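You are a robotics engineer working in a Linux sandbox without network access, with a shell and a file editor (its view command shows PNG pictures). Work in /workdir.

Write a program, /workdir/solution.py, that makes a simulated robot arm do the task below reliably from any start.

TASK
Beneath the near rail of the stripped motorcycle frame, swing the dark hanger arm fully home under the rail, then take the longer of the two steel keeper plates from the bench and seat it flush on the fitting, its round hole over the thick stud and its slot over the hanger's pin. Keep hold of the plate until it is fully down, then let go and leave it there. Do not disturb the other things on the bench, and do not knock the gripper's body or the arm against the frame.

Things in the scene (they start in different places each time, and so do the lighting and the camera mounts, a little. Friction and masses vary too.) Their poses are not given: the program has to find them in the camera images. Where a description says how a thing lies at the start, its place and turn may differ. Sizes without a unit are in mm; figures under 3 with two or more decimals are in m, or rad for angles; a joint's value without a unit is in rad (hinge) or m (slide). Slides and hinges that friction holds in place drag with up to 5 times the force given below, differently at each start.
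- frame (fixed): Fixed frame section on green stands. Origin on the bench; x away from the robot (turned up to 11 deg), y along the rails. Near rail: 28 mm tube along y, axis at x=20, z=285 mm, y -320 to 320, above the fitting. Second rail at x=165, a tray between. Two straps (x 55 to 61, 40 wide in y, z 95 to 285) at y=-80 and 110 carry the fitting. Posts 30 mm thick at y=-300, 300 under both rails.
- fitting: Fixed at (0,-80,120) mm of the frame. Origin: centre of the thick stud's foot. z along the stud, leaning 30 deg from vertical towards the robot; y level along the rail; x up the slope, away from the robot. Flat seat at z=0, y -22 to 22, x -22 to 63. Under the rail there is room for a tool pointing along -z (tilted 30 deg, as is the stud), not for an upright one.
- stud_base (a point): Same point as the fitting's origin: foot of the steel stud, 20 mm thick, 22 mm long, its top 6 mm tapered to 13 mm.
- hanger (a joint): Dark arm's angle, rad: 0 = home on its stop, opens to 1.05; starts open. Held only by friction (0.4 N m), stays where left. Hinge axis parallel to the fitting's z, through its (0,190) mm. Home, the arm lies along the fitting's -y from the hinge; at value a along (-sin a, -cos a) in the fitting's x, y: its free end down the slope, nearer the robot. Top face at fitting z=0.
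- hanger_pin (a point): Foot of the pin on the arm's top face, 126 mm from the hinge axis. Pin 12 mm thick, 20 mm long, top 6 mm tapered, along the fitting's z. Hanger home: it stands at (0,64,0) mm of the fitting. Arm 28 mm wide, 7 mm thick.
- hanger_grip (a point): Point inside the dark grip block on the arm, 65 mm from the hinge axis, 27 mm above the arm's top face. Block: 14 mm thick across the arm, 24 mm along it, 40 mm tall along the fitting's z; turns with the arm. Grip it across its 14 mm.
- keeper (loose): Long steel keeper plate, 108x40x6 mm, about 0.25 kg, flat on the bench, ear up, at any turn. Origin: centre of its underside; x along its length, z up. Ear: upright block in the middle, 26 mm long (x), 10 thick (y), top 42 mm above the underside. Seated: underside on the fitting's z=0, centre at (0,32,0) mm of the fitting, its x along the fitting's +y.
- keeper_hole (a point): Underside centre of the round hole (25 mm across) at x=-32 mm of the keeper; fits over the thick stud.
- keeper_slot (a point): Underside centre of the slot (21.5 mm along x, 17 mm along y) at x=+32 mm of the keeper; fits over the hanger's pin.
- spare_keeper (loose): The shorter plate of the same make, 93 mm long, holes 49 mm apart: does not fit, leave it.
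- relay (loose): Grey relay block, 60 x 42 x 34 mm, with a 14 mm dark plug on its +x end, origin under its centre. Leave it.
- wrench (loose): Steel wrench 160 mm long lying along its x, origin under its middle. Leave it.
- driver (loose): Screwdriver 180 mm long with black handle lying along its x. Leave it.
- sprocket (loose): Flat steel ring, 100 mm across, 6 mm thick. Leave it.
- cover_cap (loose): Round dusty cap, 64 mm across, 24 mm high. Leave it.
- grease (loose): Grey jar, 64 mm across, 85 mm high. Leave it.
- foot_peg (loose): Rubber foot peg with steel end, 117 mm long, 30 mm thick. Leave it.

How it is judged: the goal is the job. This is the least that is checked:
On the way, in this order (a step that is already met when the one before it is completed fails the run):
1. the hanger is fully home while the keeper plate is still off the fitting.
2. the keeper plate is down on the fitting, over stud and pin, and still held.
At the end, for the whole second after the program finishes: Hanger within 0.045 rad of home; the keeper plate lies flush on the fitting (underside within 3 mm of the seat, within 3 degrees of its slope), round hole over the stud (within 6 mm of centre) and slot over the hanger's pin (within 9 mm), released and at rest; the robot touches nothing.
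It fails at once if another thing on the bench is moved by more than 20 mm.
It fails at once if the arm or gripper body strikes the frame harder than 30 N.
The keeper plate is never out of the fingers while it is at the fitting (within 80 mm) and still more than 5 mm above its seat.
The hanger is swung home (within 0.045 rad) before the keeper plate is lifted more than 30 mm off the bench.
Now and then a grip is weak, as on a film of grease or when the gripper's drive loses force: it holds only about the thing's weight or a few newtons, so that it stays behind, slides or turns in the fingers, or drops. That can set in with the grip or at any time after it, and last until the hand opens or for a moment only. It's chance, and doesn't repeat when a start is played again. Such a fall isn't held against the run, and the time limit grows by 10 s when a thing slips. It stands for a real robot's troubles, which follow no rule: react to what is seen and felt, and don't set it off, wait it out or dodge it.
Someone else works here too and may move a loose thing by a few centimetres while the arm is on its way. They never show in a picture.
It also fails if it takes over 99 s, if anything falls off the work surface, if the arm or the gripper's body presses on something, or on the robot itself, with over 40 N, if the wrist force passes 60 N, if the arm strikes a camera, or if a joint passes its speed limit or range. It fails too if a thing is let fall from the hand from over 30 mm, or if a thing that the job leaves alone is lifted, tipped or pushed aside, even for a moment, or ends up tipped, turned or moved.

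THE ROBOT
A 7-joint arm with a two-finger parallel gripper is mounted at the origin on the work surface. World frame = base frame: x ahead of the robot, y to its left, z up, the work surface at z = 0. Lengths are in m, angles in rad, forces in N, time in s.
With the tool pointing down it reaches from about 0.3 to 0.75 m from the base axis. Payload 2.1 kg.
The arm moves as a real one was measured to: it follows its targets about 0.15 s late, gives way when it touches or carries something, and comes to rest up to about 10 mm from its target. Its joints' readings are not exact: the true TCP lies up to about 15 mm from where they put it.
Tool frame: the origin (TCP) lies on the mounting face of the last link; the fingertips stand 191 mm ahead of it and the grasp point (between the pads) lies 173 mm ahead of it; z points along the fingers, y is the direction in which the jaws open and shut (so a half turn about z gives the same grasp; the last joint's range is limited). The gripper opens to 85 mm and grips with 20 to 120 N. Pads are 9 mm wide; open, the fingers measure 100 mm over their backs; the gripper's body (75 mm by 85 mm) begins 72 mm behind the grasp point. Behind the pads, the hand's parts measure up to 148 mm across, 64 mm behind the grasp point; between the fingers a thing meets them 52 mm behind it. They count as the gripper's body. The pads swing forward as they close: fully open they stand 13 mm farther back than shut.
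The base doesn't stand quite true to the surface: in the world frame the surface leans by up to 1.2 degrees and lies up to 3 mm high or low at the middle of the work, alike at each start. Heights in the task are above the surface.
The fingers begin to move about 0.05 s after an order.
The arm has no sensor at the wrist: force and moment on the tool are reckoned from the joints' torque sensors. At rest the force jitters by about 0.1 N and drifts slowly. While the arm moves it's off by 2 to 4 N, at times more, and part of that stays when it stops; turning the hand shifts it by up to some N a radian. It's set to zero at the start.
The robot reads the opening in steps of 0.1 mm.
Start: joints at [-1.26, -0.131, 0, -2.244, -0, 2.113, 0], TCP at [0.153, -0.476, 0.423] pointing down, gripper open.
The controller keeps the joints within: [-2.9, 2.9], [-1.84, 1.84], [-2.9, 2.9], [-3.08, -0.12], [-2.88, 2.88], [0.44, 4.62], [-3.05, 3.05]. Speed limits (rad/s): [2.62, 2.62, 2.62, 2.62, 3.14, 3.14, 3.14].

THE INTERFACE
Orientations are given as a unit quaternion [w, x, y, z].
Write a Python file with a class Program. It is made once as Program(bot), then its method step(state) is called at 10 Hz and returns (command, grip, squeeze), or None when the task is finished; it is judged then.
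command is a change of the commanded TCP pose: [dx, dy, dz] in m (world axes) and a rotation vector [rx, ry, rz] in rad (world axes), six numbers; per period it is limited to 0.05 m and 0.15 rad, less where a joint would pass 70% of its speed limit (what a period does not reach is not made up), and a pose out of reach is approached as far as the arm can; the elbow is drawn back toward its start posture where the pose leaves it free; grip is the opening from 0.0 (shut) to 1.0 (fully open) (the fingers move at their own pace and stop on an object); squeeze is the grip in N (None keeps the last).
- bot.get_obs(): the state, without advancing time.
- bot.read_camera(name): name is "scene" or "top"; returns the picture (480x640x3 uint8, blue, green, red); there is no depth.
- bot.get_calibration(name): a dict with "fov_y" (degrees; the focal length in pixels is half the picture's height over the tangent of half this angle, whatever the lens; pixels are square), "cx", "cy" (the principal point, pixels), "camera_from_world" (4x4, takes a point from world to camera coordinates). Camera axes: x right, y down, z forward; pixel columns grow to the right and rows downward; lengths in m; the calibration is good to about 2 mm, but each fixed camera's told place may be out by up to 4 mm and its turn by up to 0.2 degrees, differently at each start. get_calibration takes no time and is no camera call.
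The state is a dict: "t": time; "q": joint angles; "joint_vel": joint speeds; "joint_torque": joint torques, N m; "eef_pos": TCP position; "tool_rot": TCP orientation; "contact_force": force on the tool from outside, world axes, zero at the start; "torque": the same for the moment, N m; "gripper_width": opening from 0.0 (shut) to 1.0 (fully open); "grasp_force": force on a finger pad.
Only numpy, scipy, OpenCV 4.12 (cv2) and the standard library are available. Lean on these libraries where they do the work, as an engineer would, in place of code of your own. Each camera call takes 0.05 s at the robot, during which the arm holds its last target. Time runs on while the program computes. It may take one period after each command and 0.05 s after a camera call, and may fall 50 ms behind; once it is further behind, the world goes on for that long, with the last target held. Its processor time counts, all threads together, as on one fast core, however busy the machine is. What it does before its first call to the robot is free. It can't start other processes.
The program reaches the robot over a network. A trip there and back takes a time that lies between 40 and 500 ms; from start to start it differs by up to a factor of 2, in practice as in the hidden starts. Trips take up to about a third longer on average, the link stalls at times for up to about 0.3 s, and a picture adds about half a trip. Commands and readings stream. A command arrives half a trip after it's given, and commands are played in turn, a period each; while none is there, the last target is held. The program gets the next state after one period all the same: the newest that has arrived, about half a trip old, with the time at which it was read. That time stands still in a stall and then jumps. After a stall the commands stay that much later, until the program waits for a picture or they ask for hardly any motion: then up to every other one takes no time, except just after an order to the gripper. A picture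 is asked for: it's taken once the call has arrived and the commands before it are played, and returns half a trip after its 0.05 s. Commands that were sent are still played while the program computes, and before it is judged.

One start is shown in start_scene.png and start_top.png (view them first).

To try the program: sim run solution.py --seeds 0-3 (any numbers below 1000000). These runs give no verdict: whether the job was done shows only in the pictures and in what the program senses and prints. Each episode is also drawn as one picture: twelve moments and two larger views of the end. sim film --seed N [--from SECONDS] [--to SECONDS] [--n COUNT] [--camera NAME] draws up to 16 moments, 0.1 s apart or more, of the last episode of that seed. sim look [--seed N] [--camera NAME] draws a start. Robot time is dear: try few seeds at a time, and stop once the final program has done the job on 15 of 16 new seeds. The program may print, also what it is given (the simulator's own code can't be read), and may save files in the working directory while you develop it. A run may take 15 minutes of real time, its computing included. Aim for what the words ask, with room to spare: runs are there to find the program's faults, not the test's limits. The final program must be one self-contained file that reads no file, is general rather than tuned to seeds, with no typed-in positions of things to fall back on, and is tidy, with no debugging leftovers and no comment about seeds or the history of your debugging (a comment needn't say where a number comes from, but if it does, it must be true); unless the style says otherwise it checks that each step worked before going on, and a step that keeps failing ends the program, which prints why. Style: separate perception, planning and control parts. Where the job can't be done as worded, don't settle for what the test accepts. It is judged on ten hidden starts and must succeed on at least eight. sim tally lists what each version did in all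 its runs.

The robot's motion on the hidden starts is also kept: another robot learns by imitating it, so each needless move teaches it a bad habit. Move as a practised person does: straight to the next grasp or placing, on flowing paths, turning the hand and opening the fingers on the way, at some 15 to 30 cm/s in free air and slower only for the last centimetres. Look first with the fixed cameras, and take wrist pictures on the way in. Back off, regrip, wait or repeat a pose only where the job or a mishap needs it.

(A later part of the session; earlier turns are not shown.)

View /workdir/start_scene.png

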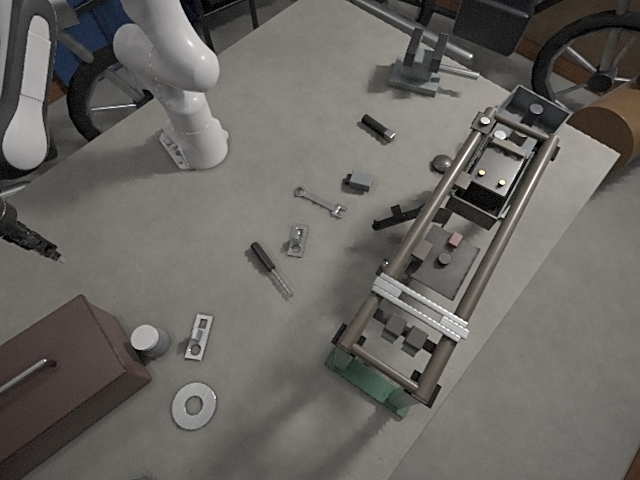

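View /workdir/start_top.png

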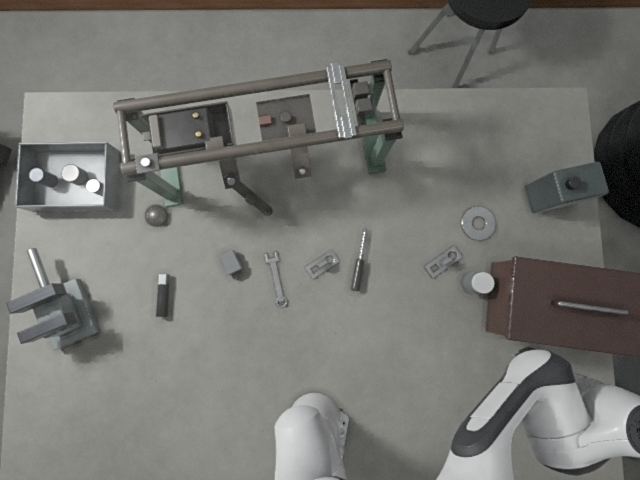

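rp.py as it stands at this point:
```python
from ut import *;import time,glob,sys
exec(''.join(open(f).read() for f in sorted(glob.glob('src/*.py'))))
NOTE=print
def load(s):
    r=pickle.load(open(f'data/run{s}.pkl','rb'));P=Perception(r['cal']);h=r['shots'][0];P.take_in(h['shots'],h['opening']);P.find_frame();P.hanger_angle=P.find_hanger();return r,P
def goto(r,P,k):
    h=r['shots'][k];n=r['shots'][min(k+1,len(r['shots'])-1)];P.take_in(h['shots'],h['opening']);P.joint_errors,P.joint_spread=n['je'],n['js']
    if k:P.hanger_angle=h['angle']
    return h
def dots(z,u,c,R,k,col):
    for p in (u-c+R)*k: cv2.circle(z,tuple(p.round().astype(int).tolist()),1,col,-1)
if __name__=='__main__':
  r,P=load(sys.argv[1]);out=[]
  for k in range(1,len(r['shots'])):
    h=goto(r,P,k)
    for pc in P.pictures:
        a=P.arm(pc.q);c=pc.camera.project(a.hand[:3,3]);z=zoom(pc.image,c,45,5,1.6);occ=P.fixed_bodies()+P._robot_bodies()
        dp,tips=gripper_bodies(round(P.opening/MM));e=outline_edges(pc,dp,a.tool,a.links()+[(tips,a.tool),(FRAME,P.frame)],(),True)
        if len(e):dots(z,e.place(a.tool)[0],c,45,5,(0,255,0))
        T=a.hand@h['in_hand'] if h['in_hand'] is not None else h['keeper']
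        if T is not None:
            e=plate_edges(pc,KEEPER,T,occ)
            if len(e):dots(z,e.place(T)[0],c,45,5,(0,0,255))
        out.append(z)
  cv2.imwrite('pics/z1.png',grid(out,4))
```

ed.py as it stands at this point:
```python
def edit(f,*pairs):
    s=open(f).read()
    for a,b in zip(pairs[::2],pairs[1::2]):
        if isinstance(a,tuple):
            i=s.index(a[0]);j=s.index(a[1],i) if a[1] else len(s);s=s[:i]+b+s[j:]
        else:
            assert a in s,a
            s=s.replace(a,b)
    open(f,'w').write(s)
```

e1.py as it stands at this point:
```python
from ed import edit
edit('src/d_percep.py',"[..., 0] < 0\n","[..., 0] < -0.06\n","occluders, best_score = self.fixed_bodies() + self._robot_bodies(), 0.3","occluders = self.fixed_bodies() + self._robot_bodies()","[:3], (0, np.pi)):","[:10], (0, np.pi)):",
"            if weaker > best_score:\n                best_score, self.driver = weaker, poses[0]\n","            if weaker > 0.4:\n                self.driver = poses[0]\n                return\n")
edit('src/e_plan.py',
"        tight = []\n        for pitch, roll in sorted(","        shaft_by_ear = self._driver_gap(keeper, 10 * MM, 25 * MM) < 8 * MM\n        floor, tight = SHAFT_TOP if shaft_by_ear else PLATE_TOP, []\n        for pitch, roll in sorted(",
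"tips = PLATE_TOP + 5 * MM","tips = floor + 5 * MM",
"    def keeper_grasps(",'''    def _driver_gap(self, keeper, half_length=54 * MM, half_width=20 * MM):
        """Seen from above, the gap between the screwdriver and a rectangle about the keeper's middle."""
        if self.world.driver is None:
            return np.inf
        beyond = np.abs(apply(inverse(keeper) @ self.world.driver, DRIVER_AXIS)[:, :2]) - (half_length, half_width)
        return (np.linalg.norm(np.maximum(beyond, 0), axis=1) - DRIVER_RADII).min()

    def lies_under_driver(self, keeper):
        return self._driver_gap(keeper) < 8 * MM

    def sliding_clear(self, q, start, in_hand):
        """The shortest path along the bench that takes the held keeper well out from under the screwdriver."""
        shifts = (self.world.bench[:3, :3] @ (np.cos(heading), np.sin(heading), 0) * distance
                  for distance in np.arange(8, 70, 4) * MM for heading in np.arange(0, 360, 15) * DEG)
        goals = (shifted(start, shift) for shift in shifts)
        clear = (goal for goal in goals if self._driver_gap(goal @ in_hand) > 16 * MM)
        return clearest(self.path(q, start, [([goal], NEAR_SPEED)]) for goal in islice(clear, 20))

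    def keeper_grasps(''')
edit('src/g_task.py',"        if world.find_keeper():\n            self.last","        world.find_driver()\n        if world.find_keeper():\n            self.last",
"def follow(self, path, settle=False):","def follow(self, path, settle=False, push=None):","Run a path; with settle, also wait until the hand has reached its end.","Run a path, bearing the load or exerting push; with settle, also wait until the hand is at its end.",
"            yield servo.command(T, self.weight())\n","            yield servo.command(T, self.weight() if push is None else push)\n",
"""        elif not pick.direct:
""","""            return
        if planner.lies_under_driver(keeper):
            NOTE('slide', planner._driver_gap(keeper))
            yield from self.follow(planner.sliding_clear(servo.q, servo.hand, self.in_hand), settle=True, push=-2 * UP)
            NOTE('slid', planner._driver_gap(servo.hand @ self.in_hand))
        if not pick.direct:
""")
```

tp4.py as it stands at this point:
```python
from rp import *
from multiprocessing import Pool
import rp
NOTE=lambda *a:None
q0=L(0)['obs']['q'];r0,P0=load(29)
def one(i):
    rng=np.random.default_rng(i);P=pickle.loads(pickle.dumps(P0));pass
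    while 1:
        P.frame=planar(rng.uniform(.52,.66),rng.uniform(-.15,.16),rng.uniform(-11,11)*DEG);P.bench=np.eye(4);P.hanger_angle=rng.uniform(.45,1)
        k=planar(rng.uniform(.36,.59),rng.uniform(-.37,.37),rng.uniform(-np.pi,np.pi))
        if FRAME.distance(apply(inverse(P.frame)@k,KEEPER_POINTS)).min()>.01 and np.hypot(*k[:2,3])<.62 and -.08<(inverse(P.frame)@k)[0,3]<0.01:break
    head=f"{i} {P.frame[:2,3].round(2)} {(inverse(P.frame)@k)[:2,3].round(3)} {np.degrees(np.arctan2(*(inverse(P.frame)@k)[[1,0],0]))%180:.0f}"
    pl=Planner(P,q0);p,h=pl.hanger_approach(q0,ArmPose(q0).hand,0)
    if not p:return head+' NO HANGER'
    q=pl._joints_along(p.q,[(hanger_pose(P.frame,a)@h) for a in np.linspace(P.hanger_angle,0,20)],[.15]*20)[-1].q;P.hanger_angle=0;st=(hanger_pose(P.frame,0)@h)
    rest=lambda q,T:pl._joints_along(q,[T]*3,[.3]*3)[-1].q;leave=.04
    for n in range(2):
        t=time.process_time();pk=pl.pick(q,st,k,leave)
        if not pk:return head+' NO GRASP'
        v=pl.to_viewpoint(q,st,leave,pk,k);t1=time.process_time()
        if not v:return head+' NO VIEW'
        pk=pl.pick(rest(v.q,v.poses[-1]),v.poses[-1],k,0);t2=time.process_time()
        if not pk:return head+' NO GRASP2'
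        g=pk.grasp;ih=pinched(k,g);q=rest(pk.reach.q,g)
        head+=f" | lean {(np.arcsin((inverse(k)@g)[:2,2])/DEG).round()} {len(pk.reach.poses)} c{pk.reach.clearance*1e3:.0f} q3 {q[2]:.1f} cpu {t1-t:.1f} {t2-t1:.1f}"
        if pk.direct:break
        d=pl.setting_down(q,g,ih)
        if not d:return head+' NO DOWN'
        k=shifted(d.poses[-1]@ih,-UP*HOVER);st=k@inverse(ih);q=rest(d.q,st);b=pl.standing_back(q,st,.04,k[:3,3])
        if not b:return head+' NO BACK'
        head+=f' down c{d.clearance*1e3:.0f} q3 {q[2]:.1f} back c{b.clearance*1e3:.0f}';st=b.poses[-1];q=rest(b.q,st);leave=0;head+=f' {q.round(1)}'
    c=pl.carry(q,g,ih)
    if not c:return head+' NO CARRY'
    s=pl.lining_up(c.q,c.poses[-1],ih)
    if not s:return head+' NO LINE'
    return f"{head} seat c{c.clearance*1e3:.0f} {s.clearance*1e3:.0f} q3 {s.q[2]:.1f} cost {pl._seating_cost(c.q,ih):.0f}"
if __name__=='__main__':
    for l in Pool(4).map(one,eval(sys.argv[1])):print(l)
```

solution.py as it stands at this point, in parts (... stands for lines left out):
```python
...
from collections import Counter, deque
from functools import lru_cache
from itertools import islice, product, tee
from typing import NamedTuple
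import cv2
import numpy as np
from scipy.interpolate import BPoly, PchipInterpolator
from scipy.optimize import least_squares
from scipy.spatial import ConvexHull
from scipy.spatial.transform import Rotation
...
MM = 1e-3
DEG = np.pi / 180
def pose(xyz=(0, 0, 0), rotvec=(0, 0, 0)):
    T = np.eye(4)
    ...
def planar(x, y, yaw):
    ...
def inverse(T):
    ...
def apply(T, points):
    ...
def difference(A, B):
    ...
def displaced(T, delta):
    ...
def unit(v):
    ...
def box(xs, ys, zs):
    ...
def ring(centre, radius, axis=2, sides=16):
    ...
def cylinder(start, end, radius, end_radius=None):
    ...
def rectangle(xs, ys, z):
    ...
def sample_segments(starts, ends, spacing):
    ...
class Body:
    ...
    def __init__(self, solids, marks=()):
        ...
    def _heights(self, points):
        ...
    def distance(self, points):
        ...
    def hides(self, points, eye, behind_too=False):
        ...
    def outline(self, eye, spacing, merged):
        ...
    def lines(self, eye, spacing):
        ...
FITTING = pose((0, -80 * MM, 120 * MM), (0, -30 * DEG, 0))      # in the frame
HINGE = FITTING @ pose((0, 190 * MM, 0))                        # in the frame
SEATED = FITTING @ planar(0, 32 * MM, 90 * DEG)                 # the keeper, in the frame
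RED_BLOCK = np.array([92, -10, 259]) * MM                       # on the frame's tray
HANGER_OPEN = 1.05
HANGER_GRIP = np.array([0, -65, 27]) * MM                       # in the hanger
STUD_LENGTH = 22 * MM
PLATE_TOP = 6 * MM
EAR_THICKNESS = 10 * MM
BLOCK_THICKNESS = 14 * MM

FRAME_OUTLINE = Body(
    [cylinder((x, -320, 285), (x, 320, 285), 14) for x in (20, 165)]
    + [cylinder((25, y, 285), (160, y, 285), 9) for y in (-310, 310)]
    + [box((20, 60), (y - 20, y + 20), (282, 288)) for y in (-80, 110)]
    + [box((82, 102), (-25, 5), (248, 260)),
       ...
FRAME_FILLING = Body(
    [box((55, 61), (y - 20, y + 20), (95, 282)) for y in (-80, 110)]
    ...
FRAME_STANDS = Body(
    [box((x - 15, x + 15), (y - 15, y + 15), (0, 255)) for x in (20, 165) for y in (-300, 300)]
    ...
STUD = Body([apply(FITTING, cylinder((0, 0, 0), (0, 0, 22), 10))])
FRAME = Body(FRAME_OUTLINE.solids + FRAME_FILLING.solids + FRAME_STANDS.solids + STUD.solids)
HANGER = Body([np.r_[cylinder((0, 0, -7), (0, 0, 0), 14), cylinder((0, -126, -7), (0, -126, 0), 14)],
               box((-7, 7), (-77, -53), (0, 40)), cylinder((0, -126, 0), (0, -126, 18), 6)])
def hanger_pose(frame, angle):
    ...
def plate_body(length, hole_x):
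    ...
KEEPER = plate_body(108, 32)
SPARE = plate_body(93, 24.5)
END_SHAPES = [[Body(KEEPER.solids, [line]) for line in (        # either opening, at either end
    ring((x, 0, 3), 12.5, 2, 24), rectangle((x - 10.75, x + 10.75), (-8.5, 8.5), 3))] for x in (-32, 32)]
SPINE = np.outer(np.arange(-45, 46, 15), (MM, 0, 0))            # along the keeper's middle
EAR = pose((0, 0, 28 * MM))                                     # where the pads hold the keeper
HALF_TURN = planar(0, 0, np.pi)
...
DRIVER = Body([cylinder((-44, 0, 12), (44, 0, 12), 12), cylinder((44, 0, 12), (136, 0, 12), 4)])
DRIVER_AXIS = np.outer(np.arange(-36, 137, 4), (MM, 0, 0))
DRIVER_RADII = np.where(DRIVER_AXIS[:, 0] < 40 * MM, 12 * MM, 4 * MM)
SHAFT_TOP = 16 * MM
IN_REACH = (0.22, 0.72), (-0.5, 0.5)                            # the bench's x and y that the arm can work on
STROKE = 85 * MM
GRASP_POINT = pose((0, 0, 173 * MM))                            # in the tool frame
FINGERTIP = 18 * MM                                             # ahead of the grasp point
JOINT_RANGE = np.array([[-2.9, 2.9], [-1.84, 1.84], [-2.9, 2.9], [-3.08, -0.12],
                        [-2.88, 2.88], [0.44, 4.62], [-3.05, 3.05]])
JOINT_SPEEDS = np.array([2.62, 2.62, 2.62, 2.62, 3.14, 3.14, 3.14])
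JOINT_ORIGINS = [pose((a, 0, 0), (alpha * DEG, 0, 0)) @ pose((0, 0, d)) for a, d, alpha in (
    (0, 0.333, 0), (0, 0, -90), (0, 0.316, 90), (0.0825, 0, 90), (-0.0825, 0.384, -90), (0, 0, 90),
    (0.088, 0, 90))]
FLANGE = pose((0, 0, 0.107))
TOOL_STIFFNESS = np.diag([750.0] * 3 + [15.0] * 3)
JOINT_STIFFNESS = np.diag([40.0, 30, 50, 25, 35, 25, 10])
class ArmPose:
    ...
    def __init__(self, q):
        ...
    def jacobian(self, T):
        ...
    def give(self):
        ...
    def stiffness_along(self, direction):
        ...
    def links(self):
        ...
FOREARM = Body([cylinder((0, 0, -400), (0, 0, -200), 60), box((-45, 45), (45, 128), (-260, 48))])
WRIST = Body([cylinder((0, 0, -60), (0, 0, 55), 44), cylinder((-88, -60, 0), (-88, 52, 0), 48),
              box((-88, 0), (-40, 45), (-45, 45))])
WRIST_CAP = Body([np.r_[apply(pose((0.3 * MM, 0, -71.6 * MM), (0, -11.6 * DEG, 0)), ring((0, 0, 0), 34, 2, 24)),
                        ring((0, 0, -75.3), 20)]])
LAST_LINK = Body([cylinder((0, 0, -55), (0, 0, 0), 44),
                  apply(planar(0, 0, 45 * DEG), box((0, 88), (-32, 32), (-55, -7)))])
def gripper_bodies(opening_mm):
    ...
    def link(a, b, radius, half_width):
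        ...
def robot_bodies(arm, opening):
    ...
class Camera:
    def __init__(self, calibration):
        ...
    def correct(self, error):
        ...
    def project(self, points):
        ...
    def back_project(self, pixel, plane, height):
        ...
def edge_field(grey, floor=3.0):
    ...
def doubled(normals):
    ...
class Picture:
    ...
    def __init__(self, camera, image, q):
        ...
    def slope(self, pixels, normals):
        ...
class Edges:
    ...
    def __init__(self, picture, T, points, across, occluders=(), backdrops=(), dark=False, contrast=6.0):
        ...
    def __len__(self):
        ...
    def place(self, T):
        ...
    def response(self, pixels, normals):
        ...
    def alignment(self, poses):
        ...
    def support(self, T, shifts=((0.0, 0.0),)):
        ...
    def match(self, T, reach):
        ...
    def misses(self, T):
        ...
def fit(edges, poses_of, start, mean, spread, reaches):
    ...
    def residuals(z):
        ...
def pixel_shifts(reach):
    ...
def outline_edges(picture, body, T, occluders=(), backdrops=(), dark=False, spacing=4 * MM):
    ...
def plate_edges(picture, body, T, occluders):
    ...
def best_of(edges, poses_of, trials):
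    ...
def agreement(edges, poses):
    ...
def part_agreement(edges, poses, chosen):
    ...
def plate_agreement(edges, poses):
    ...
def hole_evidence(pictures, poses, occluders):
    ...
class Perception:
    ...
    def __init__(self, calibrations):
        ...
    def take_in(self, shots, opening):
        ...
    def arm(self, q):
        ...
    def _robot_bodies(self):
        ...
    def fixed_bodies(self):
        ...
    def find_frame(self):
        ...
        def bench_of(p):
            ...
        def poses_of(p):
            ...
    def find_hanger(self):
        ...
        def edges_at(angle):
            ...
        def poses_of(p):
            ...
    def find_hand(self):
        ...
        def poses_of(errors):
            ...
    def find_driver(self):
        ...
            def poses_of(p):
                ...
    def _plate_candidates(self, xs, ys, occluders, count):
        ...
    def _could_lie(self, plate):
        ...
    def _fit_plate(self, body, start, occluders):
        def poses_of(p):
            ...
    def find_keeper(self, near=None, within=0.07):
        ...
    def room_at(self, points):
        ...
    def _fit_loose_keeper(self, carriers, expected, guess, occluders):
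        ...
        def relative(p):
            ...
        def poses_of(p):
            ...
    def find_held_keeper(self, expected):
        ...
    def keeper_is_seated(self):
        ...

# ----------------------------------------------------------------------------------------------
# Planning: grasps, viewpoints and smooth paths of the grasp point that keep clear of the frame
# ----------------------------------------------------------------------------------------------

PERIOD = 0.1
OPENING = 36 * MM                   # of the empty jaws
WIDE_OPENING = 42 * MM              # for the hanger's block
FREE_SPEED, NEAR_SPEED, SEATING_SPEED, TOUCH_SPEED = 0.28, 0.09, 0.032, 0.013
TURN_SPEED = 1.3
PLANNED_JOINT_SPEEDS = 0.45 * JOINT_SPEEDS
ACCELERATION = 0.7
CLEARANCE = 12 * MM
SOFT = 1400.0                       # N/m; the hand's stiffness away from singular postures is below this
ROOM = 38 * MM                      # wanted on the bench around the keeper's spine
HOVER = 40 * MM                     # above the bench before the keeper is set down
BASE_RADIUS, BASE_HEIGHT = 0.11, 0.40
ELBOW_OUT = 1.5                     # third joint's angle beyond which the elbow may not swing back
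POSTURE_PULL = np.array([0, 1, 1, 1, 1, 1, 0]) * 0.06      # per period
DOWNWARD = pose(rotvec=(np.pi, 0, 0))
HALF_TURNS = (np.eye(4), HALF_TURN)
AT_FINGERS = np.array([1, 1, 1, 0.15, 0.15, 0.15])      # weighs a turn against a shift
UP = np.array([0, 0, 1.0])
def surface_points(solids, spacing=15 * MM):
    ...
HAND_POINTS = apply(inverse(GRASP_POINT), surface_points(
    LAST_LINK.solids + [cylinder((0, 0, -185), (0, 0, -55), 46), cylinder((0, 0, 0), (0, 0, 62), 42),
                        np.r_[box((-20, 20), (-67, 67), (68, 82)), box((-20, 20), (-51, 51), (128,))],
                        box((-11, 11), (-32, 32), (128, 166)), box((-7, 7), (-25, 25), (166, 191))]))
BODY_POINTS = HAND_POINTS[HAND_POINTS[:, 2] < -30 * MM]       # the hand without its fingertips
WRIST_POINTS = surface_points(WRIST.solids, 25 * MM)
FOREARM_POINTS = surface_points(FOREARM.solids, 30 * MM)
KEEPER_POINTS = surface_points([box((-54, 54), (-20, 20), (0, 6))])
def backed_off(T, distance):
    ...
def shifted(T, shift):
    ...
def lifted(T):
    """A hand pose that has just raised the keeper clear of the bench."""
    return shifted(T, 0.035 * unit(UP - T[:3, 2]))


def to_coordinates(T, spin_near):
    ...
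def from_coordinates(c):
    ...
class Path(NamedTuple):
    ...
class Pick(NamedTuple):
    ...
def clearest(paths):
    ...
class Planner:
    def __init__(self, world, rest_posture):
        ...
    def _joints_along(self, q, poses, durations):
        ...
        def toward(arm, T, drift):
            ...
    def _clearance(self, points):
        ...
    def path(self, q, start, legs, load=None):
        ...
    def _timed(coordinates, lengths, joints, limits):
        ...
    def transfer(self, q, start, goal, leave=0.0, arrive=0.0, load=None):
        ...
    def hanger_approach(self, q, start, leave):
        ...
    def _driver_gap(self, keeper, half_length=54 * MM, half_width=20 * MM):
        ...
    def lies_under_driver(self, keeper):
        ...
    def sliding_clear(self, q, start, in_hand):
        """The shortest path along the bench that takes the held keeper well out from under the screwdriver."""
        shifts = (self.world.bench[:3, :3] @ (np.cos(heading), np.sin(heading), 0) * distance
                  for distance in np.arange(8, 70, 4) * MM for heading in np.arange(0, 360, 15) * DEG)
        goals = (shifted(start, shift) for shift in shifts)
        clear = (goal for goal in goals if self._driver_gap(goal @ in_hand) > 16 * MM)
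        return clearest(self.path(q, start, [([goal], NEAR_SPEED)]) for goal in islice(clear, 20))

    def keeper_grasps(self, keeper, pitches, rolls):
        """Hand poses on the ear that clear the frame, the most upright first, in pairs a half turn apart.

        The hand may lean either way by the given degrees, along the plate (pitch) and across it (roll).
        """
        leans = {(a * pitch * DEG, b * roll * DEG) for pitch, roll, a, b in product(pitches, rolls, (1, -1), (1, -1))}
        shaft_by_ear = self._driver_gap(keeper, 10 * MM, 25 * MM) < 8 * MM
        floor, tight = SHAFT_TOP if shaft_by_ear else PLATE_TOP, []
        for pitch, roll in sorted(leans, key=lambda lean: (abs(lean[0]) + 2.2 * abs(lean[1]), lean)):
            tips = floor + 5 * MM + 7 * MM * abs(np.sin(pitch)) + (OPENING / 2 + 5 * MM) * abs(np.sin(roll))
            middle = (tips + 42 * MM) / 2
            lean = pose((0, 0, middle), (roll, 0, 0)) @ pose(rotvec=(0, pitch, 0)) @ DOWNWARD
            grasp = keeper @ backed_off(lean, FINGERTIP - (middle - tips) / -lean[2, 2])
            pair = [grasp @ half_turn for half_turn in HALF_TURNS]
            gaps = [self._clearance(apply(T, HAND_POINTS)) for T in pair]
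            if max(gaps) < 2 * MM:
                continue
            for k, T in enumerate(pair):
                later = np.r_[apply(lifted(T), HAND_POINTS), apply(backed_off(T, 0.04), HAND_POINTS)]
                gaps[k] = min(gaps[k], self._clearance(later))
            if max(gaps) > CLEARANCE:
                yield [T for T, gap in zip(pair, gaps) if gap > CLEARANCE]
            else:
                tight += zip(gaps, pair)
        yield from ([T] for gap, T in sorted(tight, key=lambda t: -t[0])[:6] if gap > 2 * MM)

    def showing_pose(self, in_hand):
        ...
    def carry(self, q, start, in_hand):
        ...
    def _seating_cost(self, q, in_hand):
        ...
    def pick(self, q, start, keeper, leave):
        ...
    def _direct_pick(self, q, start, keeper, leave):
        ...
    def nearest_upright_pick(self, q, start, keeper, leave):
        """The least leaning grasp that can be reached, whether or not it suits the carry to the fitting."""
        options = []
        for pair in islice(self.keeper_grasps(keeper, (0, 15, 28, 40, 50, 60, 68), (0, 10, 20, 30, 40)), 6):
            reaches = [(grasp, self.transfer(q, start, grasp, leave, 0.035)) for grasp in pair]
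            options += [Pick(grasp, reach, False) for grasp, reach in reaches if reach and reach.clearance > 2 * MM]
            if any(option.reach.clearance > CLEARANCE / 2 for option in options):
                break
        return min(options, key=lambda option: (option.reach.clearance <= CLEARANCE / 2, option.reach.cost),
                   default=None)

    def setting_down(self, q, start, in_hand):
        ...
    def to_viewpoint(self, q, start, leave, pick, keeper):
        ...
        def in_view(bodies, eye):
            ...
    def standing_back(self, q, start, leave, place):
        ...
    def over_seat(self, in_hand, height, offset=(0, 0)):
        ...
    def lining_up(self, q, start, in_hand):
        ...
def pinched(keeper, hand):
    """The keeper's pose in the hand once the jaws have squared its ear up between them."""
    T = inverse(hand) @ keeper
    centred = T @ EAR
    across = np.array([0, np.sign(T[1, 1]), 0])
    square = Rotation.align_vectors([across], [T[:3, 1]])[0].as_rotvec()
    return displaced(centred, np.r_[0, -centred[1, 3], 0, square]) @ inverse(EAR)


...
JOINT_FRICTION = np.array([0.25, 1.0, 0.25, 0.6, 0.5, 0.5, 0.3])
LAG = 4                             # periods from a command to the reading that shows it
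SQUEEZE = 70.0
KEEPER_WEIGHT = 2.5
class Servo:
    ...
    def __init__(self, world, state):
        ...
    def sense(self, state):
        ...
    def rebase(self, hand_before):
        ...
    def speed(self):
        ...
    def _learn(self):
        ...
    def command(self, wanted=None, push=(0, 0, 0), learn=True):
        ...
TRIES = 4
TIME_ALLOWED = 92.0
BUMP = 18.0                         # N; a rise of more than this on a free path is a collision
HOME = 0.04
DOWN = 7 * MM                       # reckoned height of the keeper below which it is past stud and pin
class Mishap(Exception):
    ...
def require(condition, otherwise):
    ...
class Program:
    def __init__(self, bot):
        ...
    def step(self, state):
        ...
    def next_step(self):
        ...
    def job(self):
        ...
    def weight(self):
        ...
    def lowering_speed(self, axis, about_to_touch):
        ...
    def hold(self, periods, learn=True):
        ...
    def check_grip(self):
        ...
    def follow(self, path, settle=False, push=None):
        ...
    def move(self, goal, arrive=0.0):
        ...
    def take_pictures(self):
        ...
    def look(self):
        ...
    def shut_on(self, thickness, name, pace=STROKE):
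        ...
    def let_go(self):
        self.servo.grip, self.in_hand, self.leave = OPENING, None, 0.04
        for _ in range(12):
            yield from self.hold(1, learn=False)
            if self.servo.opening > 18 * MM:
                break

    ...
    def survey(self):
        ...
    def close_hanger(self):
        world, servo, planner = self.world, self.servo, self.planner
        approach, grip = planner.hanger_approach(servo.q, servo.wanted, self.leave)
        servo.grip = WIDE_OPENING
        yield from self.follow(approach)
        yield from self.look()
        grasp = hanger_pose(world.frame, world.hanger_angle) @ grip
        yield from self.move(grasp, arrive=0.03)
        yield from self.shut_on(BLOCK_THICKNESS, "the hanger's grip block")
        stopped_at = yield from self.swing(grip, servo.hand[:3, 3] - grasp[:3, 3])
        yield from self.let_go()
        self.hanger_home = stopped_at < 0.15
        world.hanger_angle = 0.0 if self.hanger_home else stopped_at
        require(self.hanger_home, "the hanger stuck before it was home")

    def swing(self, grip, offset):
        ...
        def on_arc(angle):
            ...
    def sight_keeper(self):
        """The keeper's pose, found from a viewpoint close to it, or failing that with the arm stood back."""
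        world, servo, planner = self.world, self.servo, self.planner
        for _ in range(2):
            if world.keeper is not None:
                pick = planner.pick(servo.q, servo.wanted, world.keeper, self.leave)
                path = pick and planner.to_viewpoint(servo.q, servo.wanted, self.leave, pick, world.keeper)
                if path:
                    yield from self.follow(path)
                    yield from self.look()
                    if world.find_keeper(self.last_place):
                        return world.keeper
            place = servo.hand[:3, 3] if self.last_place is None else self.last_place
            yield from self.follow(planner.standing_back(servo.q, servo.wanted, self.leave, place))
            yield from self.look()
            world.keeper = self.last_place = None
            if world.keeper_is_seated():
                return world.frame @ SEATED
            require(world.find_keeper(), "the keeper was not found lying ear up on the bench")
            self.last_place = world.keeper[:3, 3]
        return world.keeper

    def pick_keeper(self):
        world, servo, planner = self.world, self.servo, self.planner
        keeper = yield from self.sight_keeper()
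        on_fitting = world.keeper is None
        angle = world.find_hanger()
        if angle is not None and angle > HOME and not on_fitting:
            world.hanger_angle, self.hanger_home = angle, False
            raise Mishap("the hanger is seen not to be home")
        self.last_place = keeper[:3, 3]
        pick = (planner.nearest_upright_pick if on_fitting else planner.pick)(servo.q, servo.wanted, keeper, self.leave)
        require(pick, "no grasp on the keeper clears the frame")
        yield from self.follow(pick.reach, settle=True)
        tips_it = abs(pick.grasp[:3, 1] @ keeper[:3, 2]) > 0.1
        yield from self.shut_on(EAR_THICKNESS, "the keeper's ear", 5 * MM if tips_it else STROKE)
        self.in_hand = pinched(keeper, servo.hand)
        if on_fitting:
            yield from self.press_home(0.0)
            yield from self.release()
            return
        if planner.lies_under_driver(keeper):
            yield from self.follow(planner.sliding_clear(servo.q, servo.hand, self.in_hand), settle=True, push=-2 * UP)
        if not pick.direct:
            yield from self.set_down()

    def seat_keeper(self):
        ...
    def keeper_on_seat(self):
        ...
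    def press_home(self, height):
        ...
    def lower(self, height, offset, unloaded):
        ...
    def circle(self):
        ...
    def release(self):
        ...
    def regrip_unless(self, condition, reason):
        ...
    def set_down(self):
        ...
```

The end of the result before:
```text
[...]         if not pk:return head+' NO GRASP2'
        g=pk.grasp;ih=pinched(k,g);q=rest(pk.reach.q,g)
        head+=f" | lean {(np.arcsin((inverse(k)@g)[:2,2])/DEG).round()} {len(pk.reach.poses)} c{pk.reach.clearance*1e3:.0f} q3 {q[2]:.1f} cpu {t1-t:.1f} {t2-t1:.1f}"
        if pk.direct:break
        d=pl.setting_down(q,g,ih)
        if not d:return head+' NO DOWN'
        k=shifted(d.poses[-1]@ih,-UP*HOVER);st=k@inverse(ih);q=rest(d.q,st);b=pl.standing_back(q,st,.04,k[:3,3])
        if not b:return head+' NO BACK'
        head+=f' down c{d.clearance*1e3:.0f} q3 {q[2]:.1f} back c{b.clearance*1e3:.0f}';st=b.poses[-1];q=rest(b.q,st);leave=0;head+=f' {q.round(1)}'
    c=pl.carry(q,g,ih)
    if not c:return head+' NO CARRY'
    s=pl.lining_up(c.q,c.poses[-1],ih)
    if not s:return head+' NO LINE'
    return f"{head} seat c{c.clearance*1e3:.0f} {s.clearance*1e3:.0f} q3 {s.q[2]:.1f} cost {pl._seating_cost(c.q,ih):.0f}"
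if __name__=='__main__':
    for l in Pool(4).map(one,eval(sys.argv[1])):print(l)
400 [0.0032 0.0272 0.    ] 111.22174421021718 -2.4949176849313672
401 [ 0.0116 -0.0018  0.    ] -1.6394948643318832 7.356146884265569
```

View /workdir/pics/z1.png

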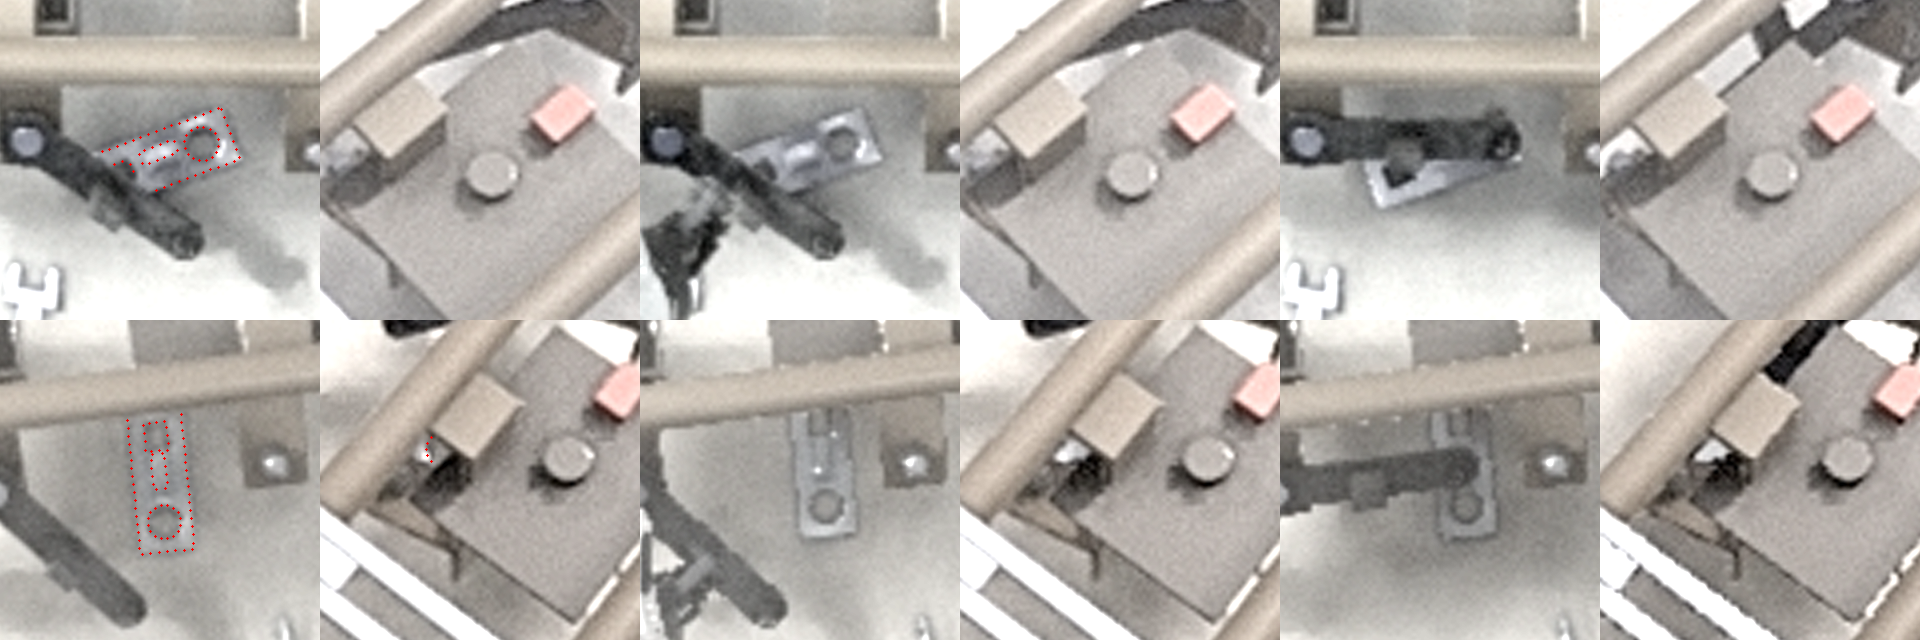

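```bash
cd /workdir && grep -h " start " data/run*.txt | tr -d '[]' | awk '{printf "%s %s | %s %s | %.3f %.3f\n",$3,$4,$7,$8,$7-$3,$8-$4}' | sort -k7 -n | tail -14; grep -h " start " data/run*.txt | wc -l; cat > t29.py <<'E'
from rp import *
import rp
for s in(400,401):
    r,P=load(s);P.find_keeper();goto(r,P,1);t=time.process_time();print(P.find_keeper(P.keeper[:3,3]),P.hole_belief,(inverse(P.frame)@P.keeper)[:2,3],time.process_time()-t);K=P.keeper
    for n in range(2,6):
        goto(r,P,n);P.keeper=K;occ=P.fixed_bodies()+P._robot_bodies()
        print(n,[len(plate_edges(p,KEEPER,K,occ)) for p in P.pictures],P._fit_plate(KEEPER,K,occ)[0],P._fit_plate(SPARE,K,occ)[0],P._fit_plate(SPARE,K@HALF_TURN,occ)[0],P.find_keeper(K[:3,3]),(inverse(K)@P.keeper)[:2,3]*1e3)
    st=[x for x in r['steps'] if x[0]['t']<8.8][-1];q=np.array(st[0]['q']);pl=Planner(P,np.array(r['steps'][0][0]['q']));P.hanger_angle=0
    for pair in pl.keeper_grasps(K,(0,15,28,40,50,60,68),(0,10,20,30,40)):
        for g in pair:
            p=pl.transfer(q,st[1],g,.04,.035);print((inverse(K)@g)[:3,2].round(2),round(pl._clearance(apply(g,HAND_POINTS))*1e3),p and (round(p.clearance*1e3),p.q.round(2)))
E
python3 t29.py
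```

```text
0.621 -0.026 | 0.495 -0.161 | -0.126 -0.135
0.676 0.149 | 0.555 0.137 | -0.121 -0.012
0.584 0.057 | 0.478 -0.04 | -0.106 -0.097
0.613 0.104 | 0.512 -0.225 | -0.101 -0.329
0.55 -0.124 | 0.461 -0. | -0.089 0.124
0.605 -0.012 | 0.516 0.04 | -0.089 0.052
0.609 -0.086 | 0.541 -0.253 | -0.068 -0.167
0.551 0.103 | 0.492 -0.047 | -0.059 -0.150
0.59 0.026 | 0.531 0.224 | -0.059 0.198
0.579 -0.05 | 0.528 0.144 | -0.051 0.194
0.521 -0.085 | 0.492 0.091 | -0.029 0.176
0.588 -0.003 | 0.582 0.096 | -0.006 0.099
0.538 -0.009 | 0.542 0.018 | 0.004 0.027
0.561 0.006 | 0.573 0.006 | 0.012 0.000
33
True 0.47052240032615367 [0.0031 0.0273] 0.23099169099999983
2 [69, 0] 0.45854884581923605 0.4673876211574397 0.5020246865711286 True [-0.4557  1.509 ]
3 [69, 0] 0.43495668480676514 0.43694154160120113 0.45418638067501177 True [-0.5563  0.3678]
4 [69, 0] 0.4677449057550605 0.46755353160177704 0.5026481432855384 True [-0.5107 -0.6349]
5 [69, 0] 0.4583061071424326 0.45731648124959606 0.4957891508221689 True [-0.5868 -0.1423]
True 1.0 [ 0.0209 -0.0197] 0.20642813999999987
2 [121, 13] 0.4675676376784447 0.35068687916939867 0.18355677554534122 True [0.0761 0.4661]
3 [121, 13] 0.3741409687902952 0.3024009208227274 0.16494660695889427 True [-0.1376  0.3999]
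4 [121, 13] 0.40855448348519524 0.3192953840420808 0.15887828645016244 True [0.0361 0.4157]
5 [121, 13] 0.4168463160106033 0.31893205302705635 0.17571471894944546 True [-0.2342 -0.592 ]
[ 0.93  0.07 -0.37] 25 None
[ 0.93  0.07 -0.37] 25 None
[ 0.93  0.13 -0.35] 16 None
[ 0.93  0.13 -0.35] 16 None
[-0.87 -0.25 -0.43] 12 None
[-0.87 -0.25 -0.43] 12 None
[ 0.93 -0.19 -0.32] 13 None
[ 0.93 -0.19 -0.32] 13 None
[-0.87 -0.32 -0.38] 15 (-47, array([ 0.26,  1.28, -0.23, -0.85, -0.14,  0.99,  0.37]))
[-0.87 -0.32 -0.38] 15 (-75, array([ 0.2 ,  1.51, -0.22, -0.37, -0.16,  0.76, -2.84]))
[-0.93  0.24 -0.29] 27 None
[-0.93  0.24 -0.29] 27 None
[ 0.93  0.19 -0.32] 13 None
[ 0.93  0.19 -0.32] 13 None
[-0.93 -0.24 -0.29] 12 None
[-0.93 -0.24 -0.29] 12 None
[ 0.93 -0.   -0.37] 27 None
[ 0.93 -0.   -0.37] 27 None
```

```bash
cd /workdir && cp -r src src_v21 && cp solution.py solution_v21.txt && python3 - <<'E'
from ed import edit
edit('src/b_models.py','EAR_THICKNESS = 10 * MM\n','EAR_LENGTH, EAR_THICKNESS = 26 * MM, 10 * MM\n')
edit('src/e_plan.py',
'''WIDE_OPENING = 42 * MM              # for the hanger's block
''','''WIDE_OPENING = 42 * MM              # for the hanger's block
JAW_ROOM = 20 * MM                  # least by which the jaws open wider than what they grip
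''',
'''    """A hand pose that has just raised the keeper clear of the bench."""
    return shifted(T, 0.035 * unit(UP - T[:3, 2]))
''','''    """A hand pose that has just raised the keeper clear of the bench; leaning far, it has no room overhead."""
    return shifted(T, 0.035 * unit(UP * (-T[2, 2] > np.cos(35 * DEG)) - T[:3, 2]))
''',
'''    def keeper_grasps(self, keeper, pitches, rolls):
        """Hand poses on the ear that clear the frame, the most upright first, in pairs a half turn apart.

        The hand may lean either way by the given degrees, along the plate (pitch) and across it (roll).
        """
        leans = {(a * pitch * DEG, b * roll * DEG) for pitch, roll, a, b in product(pitches, rolls, (1, -1), (1, -1))}
''','''    def keeper_grasps(self, keeper, pitches, rolls, endwise_pitches=()):
        """Hand poses on the ear that clear the frame, the most upright first, in pairs a half turn apart.

        The hand may lean either way by the given degrees, about the jaws' line (pitch) and towards a jaw (roll).
        Endwise grasps take the ear by its two ends.
        """
        kinds = list(product(pitches, rolls, [0])) + list(product(endwise_pitches, [0], [90]))
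        leans = {(a * pitch * DEG, b * roll * DEG, turn * DEG)
                 for (pitch, roll, turn), a, b in product(kinds, (1, -1), (1, -1))}
''',
'''        for pitch, roll in sorted(leans, key=lambda lean: (abs(lean[0]) + 2.2 * abs(lean[1]), lean)):
''','''        for pitch, roll, turn in sorted(leans, key=lambda lean: (np.abs(lean) @ (1, 2.2, 0.1), lean)):
''',
'grasp = keeper @ backed_off(lean,','grasp = keeper @ planar(0, 0, turn) @ backed_off(lean,',
'''        for pair in islice(self.keeper_grasps(keeper, (0, 15, 28, 40, 50, 60, 68), (0, 10, 20, 30, 40)), 6):
''','''        grasps = self.keeper_grasps(keeper, (0, 15, 28, 40, 48, 55, 62), (0, 10, 20, 30), (40, 48, 55, 62))
        for pair in islice(grasps, 6):
''',
'''    across = np.array([0, np.sign(T[1, 1]), 0])
    square = Rotation.align_vectors([across], [T[:3, 1]])[0].as_rotvec()
''','''    normal = T[:3, np.abs(T[1, :2]).argmax()]
    square = Rotation.align_vectors([(0, np.sign(normal[1]), 0)], [normal])[0].as_rotvec()
''')
edit('src/g_task.py',
'''        self.servo.grip, self.in_hand, self.leave = OPENING, None, 0.04
        for _ in range(12):
            yield from self.hold(1, learn=False)
            if self.servo.opening > 18 * MM:
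''','''        held = min(self.servo.opening, EAR_LENGTH)
        self.servo.grip, self.in_hand, self.leave = max(OPENING, held + JAW_ROOM), None, 0.04
        for _ in range(12):
            yield from self.hold(1, learn=False)
            if self.servo.opening > max(held + 6 * MM, 18 * MM):
''',
'''        grasp = hanger_pose(world.frame, world.hanger_angle) @ grip
''','''        if world.keeper is not None and apply(inverse(world.frame), self.last_place)[0] > -0.04:
            world.find_keeper(self.last_place)      # while the hanger does not yet hide it
            self.last_place = world.keeper[:3, 3]
        grasp = hanger_pose(world.frame, world.hanger_angle) @ grip
''',
'''            world.keeper = self.last_place = None
            if world.keeper_is_seated():
                return world.frame @ SEATED
''','''            self.last_place = None if world.keeper is None else self.last_place
            if world.keeper_is_seated():
                world.keeper = None
                return world.frame @ SEATED
''',
'''        yield from self.follow(pick.reach, settle=True)
''','''        thickness = EAR_LENGTH if abs(pick.grasp[:3, 1] @ keeper[:3, 0]) > 0.7 else EAR_THICKNESS
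        servo.grip = max(OPENING, thickness + JAW_ROOM)
        yield from self.follow(pick.reach, settle=True)
''',
'self.shut_on(EAR_THICKNESS, "the keeper','self.shut_on(thickness, "the keeper')
E
sed -i 's/rng.uniform(.36,.59),rng.uniform(-.37,.37)/rng.uniform(.36,.60),rng.uniform(-.3,.3)/; s/-.08<(inverse(P.frame)@k)\[0,3\]<0.01/-.04<(inverse(P.frame)@k)[0,3]<0.04/' tp4.py
sed -i 's/pl.keeper_grasps(K,.*)):/islice(pl.keeper_grasps(K,(0, 15, 28, 40, 48, 55, 62), (0, 10, 20, 30), (40, 48, 55, 62)),6):/' t29.py; python3 t29.py | grep -v True; python3 tp4.py 'range(48)' | cut -c1-230
```

```text
[ 0.   -0.82 -0.57] 13 None
[ 0.   -0.82 -0.57] 13 None
[ 0.   -0.88 -0.47] 20 None
[ 0.   -0.88 -0.47] 20 None
[-0.   -0.74 -0.67] 5 None
[-0.   -0.74 -0.67] 5 None
[ 0.   -0.64 -0.77] 5 (5, array([-0.8 ,  0.6 ,  0.67, -2.67, -0.08,  3.74,  2.57]))
[ 0.   -0.64 -0.77] 5 (1, array([-1.31,  0.84,  1.02, -2.35, -2.56,  2.91,  1.58]))
[ 0.82 -0.   -0.57] 17 None
[ 0.82 -0.   -0.57] 17 None
[ 0.88 -0.   -0.47] 22 None
[ 0.88 -0.   -0.47] 22 None
[-0.88 -0.   -0.47] 13 None
[-0.88 -0.   -0.47] 13 None
[ 0.82  0.1  -0.56] 16 None
[ 0.82  0.1  -0.56] 16 None
[ 0.88 -0.08 -0.46] 18 None
[ 0.88 -0.08 -0.46] 18 None
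[ 0.88  0.08 -0.46] 22 None
[ 0.88  0.08 -0.46] 22 None
0 [ 0.6  -0.06] [-0.017 -0.022] 34 | lean [-55.  -0.] 11 c14 q3 0.1 cpu 3.5 3.6 down c15 q3 0.2 back c40 [-0.6 -0.3  0.2 -2.6  0.1  2.3  1.6] | lean [ 0. -0.] 8 c35 q3 0.2 cpu 0.4 0.5 seat c22 22 q3 -0.5 cost 0
1 [0.56 0.  ] [-0.02   0.029] 89 NO GRASP
2 [ 0.56 -0.06] [-0.029  0.2  ] 61 | lean [-15.  19.] 10 c18 q3 0.1 cpu 2.5 2.0 seat c10 21 q3 0.1 cost 5
3 [0.52 0.07] [-0.015  0.189] 77 | lean [ 0. 40.] 8 c32 q3 0.0 cpu 2.8 2.9 down c25 q3 0.1 back c40 [ 0.6 -0.7 -0.3 -2.8 -0.2  2.2 -2.3] | lean [-15.  -0.] 11 c40 q3 0.1 cpu 2.0 1.7 seat c21 19 q3 0.8 cost 2
4 [ 0.57 -0.08] [0.017 0.13 ] 96 NO GRASP
5 [0.57 0.1 ] [-0.029 -0.133] 112 | lean [ 15. -19.] 11 c12 q3 -0.1 cpu 1.0 0.5 seat c17 21 q3 0.0 cost 0
6 [ 0.6  -0.04] [-0.005  0.123] 66 | lean [  0. -40.] 11 c12 q3 0.0 cpu 0.8 0.2 down c14 q3 0.0 back c19 [-0.  -0.1 -0.4 -2.4 -0.1  2.2 -2.7] | lean [-0. -0.] 8 c39 q3 0.0 cpu 0.3 0.2 seat c13 21 q3 -0.2 cost 1
7 [ 0.52 -0.11] [-0.038  0.135] 124 | lean [-28.  -9.] 14 c18 q3 -0.0 cpu 5.7 1.8 seat c18 19 q3 -0.2 cost 1
8 [0.57 0.16] [ 0.018 -0.221] 162 | lean [28. -0.] 12 c16 q3 -0.0 cpu 1.6 1.4 seat c17 19 q3 -0.9 cost 0
9 [0.54 0.13] [-0.036 -0.086] 104 | lean [-62. -14.] 9 c9 q3 -0.2 cpu 1.7 1.0 down c13 q3 -0.2 back c40 [ 0.7 -0.5 -0.2 -2.7 -0.1  2.2 -1.2] | lean [15. -0.] 11 c29 q3 -0.3 cpu 0.6 0.5 seat c25 19 q3 -0.3 cost 0
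10 [0.57 0.06] [0.002 0.   ] 102 NO GRASP2
11 [0.54 0.09] [ 0.012 -0.066] 169 | lean [-55.   6.] 11 c17 q3 0.0 cpu 0.9 1.5 down c17 q3 0.0 back c40 [ 0.6 -0.5 -0.1 -2.7 -0.1  2.2 -1.4] | lean [15. -0.] 11 c18 q3 -0.2 cpu 0.6 0.5 seat c22 19 q3 -0.2 cost 0
12 [0.54 0.09] [-0.034  0.041] 4 | lean [28.  9.] 21 c20 q3 -0.0 cpu 1.0 1.2 seat c16 19 q3 0.0 cost 0
13 [0.52 0.13] [-0.037 -0.383] 147 | lean [-0. 10.] 15 c23 q3 0.3 cpu 4.8 3.1 seat c27 23 q3 0.3 cost 7
14 [0.58 0.01] [ 0.03  -0.126] 173 NO GRASP
15 [ 0.57 -0.01] [0.002 0.042] 149 | lean [-62.   5.] 11 c13 q3 0.0 cpu 1.2 0.7 down c13 q3 -0.0 back c40 [ 0.6 -0.4 -0.1 -2.6 -0.1  2.2 -1.5] | lean [ 0. -0.] 8 c19 q3 -0.2 cpu 0.3 0.2 seat c18 21 q3 -0.3 cost 0
16 [0.62 0.05] [-0.037 -0.112] 22 | lean [-28.  -0.] 12 c29 q3 -0.3 cpu 1.3 0.9 seat c24 19 q3 1.7 cost 18
17 [0.58 0.03] [-0.028 -0.086] 74 | lean [ 0. 40.] 11 c25 q3 0.2 cpu 6.3 2.2 down c27 q3 0.2 back c40 [ 0.4 -0.4  0.1 -2.6  0.   2.3 -1.4] | lean [-0. -0.] 11 c40 q3 0.0 cpu 0.4 0.3 seat c16 21 q3 0.1 cost 0
18 [0.58 0.07] [ 0.02  -0.033] 57 | lean [  0. -62.] 12 c9 q3 -0.1 cpu 1.2 0.8 down c9 q3 -0.1 back c16 [ 0.1 -0.2 -0.6 -2.4 -0.1  2.2 -2.5] | lean [ 0. -0.] 10 c33 q3 -0.0 cpu 0.3 0.2 seat c19 21 q3 0.1 cost 5
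19 [0.56 0.04] [ 0.017 -0.036] 66 | lean [  0. -62.] 11 c13 q3 0.0 cpu 0.8 0.4 down c15 q3 0.0 back c37 [ 0.6 -0.4 -0.1 -2.7 -0.1  2.2 -1.6] | lean [ 0. -0.] 10 c32 q3 -0.1 cpu 0.5 0.4 seat c18 22 q3 -0.4 cost 11
20 [ 0.55 -0.02] [ 0.014 -0.15 ] 68 NO GRASP
21 [0.54 0.15] [-0.004  0.149] 72 | lean [ 0. 40.] 11 c19 q3 -0.0 cpu 0.8 0.3 down c21 q3 0.0 back c40 [ 0.7 -0.6 -0.3 -2.8 -0.2  2.2 -2.3] | lean [ 0. -0.] 8 c29 q3 0.0 cpu 1.8 1.8 seat c18 21 q3 0.2 cost 15
22 [0.54 0.15] [-0.018  0.007] 124 | lean [-62. -14.] 11 c12 q3 -0.2 cpu 0.9 0.6 down c18 q3 -0.2 back c40 [ 0.6 -0.7 -0.4 -2.8 -0.3  2.2 -1.6] | lean [ 0. -0.] 10 c30 q3 -0.1 cpu 0.2 0.3 seat c12 21 q3 0.0 cost 1
23 [ 0.6  -0.04] [-0.028  0.087] 12 | lean [28. -9.] 11 c19 q3 0.0 cpu 2.5 1.6 seat c14 19 q3 -0.2 cost 0
24 [0.55 0.1 ] [0.029 0.09 ] 112 | lean [62.  5.] 14 c11 q3 -0.3 cpu 3.0 2.6 down c12 q3 -0.3 back c40 [ 0.7 -0.6 -0.4 -2.8 -0.3  2.2  1.7] | lean [-15.  -0.] 12 c40 q3 -0.1 cpu 2.2 2.3 seat c18 19 q3 -0.0 cost 0
25 [0.54 0.06] [-0.029  0.004] 25 | lean [-28.   9.] 16 c14 q3 0.7 cpu 1.4 0.8 seat c12 19 q3 1.0 cost 0
26 [0.53 0.1 ] [0.015 0.025] 89 | lean [ 0. 55.] 9 c15 q3 0.1 cpu 0.7 0.3 down c15 q3 0.0 back c29 [ 0.6 -0.5 -0.1 -2.7 -0.1  2.2 -1.4] | lean [ 0. -0.] 12 c32 q3 -0.1 cpu 1.6 1.4 seat c27 22 q3 0.6 cost 30
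27 [ 0.56 -0.04] [-0.012  0.012] 47 | lean [ 62. -14.] 11 c11 q3 -0.1 cpu 0.8 0.3 down c14 q3 0.1 back c30 [-0.6 -0.4  0.1 -2.7  0.1  2.2  1. ] | lean [-0. -0.] 8 c21 q3 0.2 cpu 0.3 0.3 seat c21 21 q3 -0.4 cost 1
28 [ 0.57 -0.08] [-0.029  0.07 ] 104 | lean [ 0. 40.] 11 c34 q3 -0.2 cpu 0.3 0.1 down c37 q3 -0.2 back c40 [ 0.1 -0.4  0.4 -2.7  0.2  2.2  2.5] | lean [-0. -0.] 11 c38 q3 -0.1 cpu 0.7 0.7 seat c18 22 q3 -0.8 cost 1
29 [0.57 0.  ] [0.023 0.064] 46 | lean [  0. -62.] 13 c4 q3 -0.2 cpu 2.1 1.8 down c11 q3 -0.2 back c40 [ 0.7 -0.4 -0.2 -2.6 -0.1  2.2 -1.3] | lean [-0. -0.] 12 c32 q3 -0.1 cpu 0.3 0.2 seat c20 21 q3 -0.1 cost 0
30 [0.61 0.06] [-0.004 -0.204] 163 | lean [-28.  -0.] 11 c20 q3 -0.3 cpu 0.9 1.6 seat c19 19 q3 -1.4 cost 15
31 [0.59 0.05] [ 0.006 -0.001] 49 | lean [-55.  17.] 13 c4 q3 -2.0 cpu 2.5 1.4 down c5 q3 -2.0 back c40 [ 0.  -0.3 -0.5 -2.6 -0.2  2.2 -1.6] | lean [-0. -0.] 10 c25 q3 -0.1 cpu 0.6 0.7 seat c25 21 q3 0.1 cost 0
32 [0.52 0.13] [ 0.013 -0.215] 6 | lean [28. -9.] 14 c18 q3 0.4 cpu 3.4 1.9 seat c18 19 q3 -0.3 cost 0
33 [0.55 0.15] [-0.026 -0.028] 31 | lean [-48.  -0.] 13 c17 q3 0.3 cpu 5.1 2.0 down c20 q3 0.0 back c31 [-1.3 -0.8  1.5 -2.1 -2.3  4.4  1.7] | lean [-15.  -0.] 11 c40 q3 2.0 cpu 4.6 5.0 down c37 q3 2.0 back c40 [-2.3 -0.8  1.4 -2.
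34 [0.57 0.02] [-0.015  0.098] 61 | lean [ 0. 40.] 11 c12 q3 0.1 cpu 0.5 0.2 down c13 q3 0.1 back c20 [-0.  -0.5 -0.4 -2.7 -0.2  2.2 -2.4] | lean [ 0. -0.] 10 c32 q3 0.1 cpu 0.5 0.4 seat c12 21 q3 -0.1 cost 0
35 [ 0.52 -0.14] [-0.003 -0.105] 75 | lean [ 28. -18.] 25 c10 q3 -0.2 cpu 5.5 0.6 seat c9 19 q3 -0.2 cost 0
36 [ 0.55 -0.03] [-0.016  0.036] 4 | lean [28. 18.] 11 c15 q3 0.0 cpu 0.9 0.9 seat c13 19 q3 -0.1 cost 0
37 [ 0.53 -0.09] [ 0.008 -0.06 ] 55 | lean [-62.  -0.] 12 c16 q3 -2.1 cpu 1.5 0.7 down c16 q3 -2.1 back c37 [-0.1 -0.7  0.1 -2.9  0.1  2.2  2.2] | lean [15. -0.] 8 c40 q3 -0.2 cpu 0.4 0.4 seat c27 19 q3 -0.2 cost 0
38 [0.6  0.13] [-0.017 -0.111] 121 | lean [ 0. 40.] 8 c25 q3 0.2 cpu 0.8 0.2 down c27 q3 0.3 back c26 [-1.6 -0.8  1.5 -2.1 -2.2  4.4  2.1] | lean [-0. -0.] 10 c36 q3 1.9 cpu 1.1 1.1 down c38 q3 1.8 back c38 [-1.6 -0.9  1.5 -2.1 -2
39 [ 0.56 -0.07] [-0.013  0.234] 6 | lean [15. -0.] 10 c16 q3 -0.1 cpu 1.0 0.7 seat c18 19 q3 -0.2 cost 0
40 [0.57 0.13] [-0.03  -0.162] 89 | lean [-0. 10.] 10 c30 q3 -0.0 cpu 1.1 0.7 seat c24 23 q3 0.0 cost 2
41 [0.53 0.07] [0.016 0.113] 21 NO GRASP
42 [ 0.58 -0.08] [-0.02   0.159] 92 | lean [-15. -10.] 12 c17 q3 0.1 cpu 0.7 0.5 seat c15 20 q3 -0.1 cost 0
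43 [ 0.56 -0.02] [ 0.019 -0.113] 101 | lean [ 0. 48.] 21 c12 q3 -0.2 cpu 4.1 1.9 down c12 q3 -0.1 back c40 [ 0.  -0.5  0.5 -2.7  0.3  2.2  2.6] | lean [ 0. -0.] 11 c28 q3 -0.1 cpu 0.8 0.8 seat c13 22 q3 -0.5 cost 15
44 [0.56 0.07] [-0.028 -0.145] 75 | lean [ 15. -10.] 11 c26 q3 0.0 cpu 1.1 0.4 seat c18 20 q3 -0.0 cost 0
45 [ 0.6  -0.02] [-0.031  0.16 ] 7 | lean [28. -0.] 15 c22 q3 0.3 cpu 1.0 0.8 seat c16 19 q3 -0.2 cost 0
46 [0.53 0.08] [-0.006  0.218] 176 | lean [28. -0.] 10 c15 q3 0.0 cpu 1.3 1.4 seat c15 19 q3 -0.3 cost 0
47 [0.62 0.08] [-0.029 -0.192] 73 | lean [ 0. 10.] 11 c29 q3 -0.0 cpu 1.1 0.7 seat c27 23 q3 -0.0 cost 0
```

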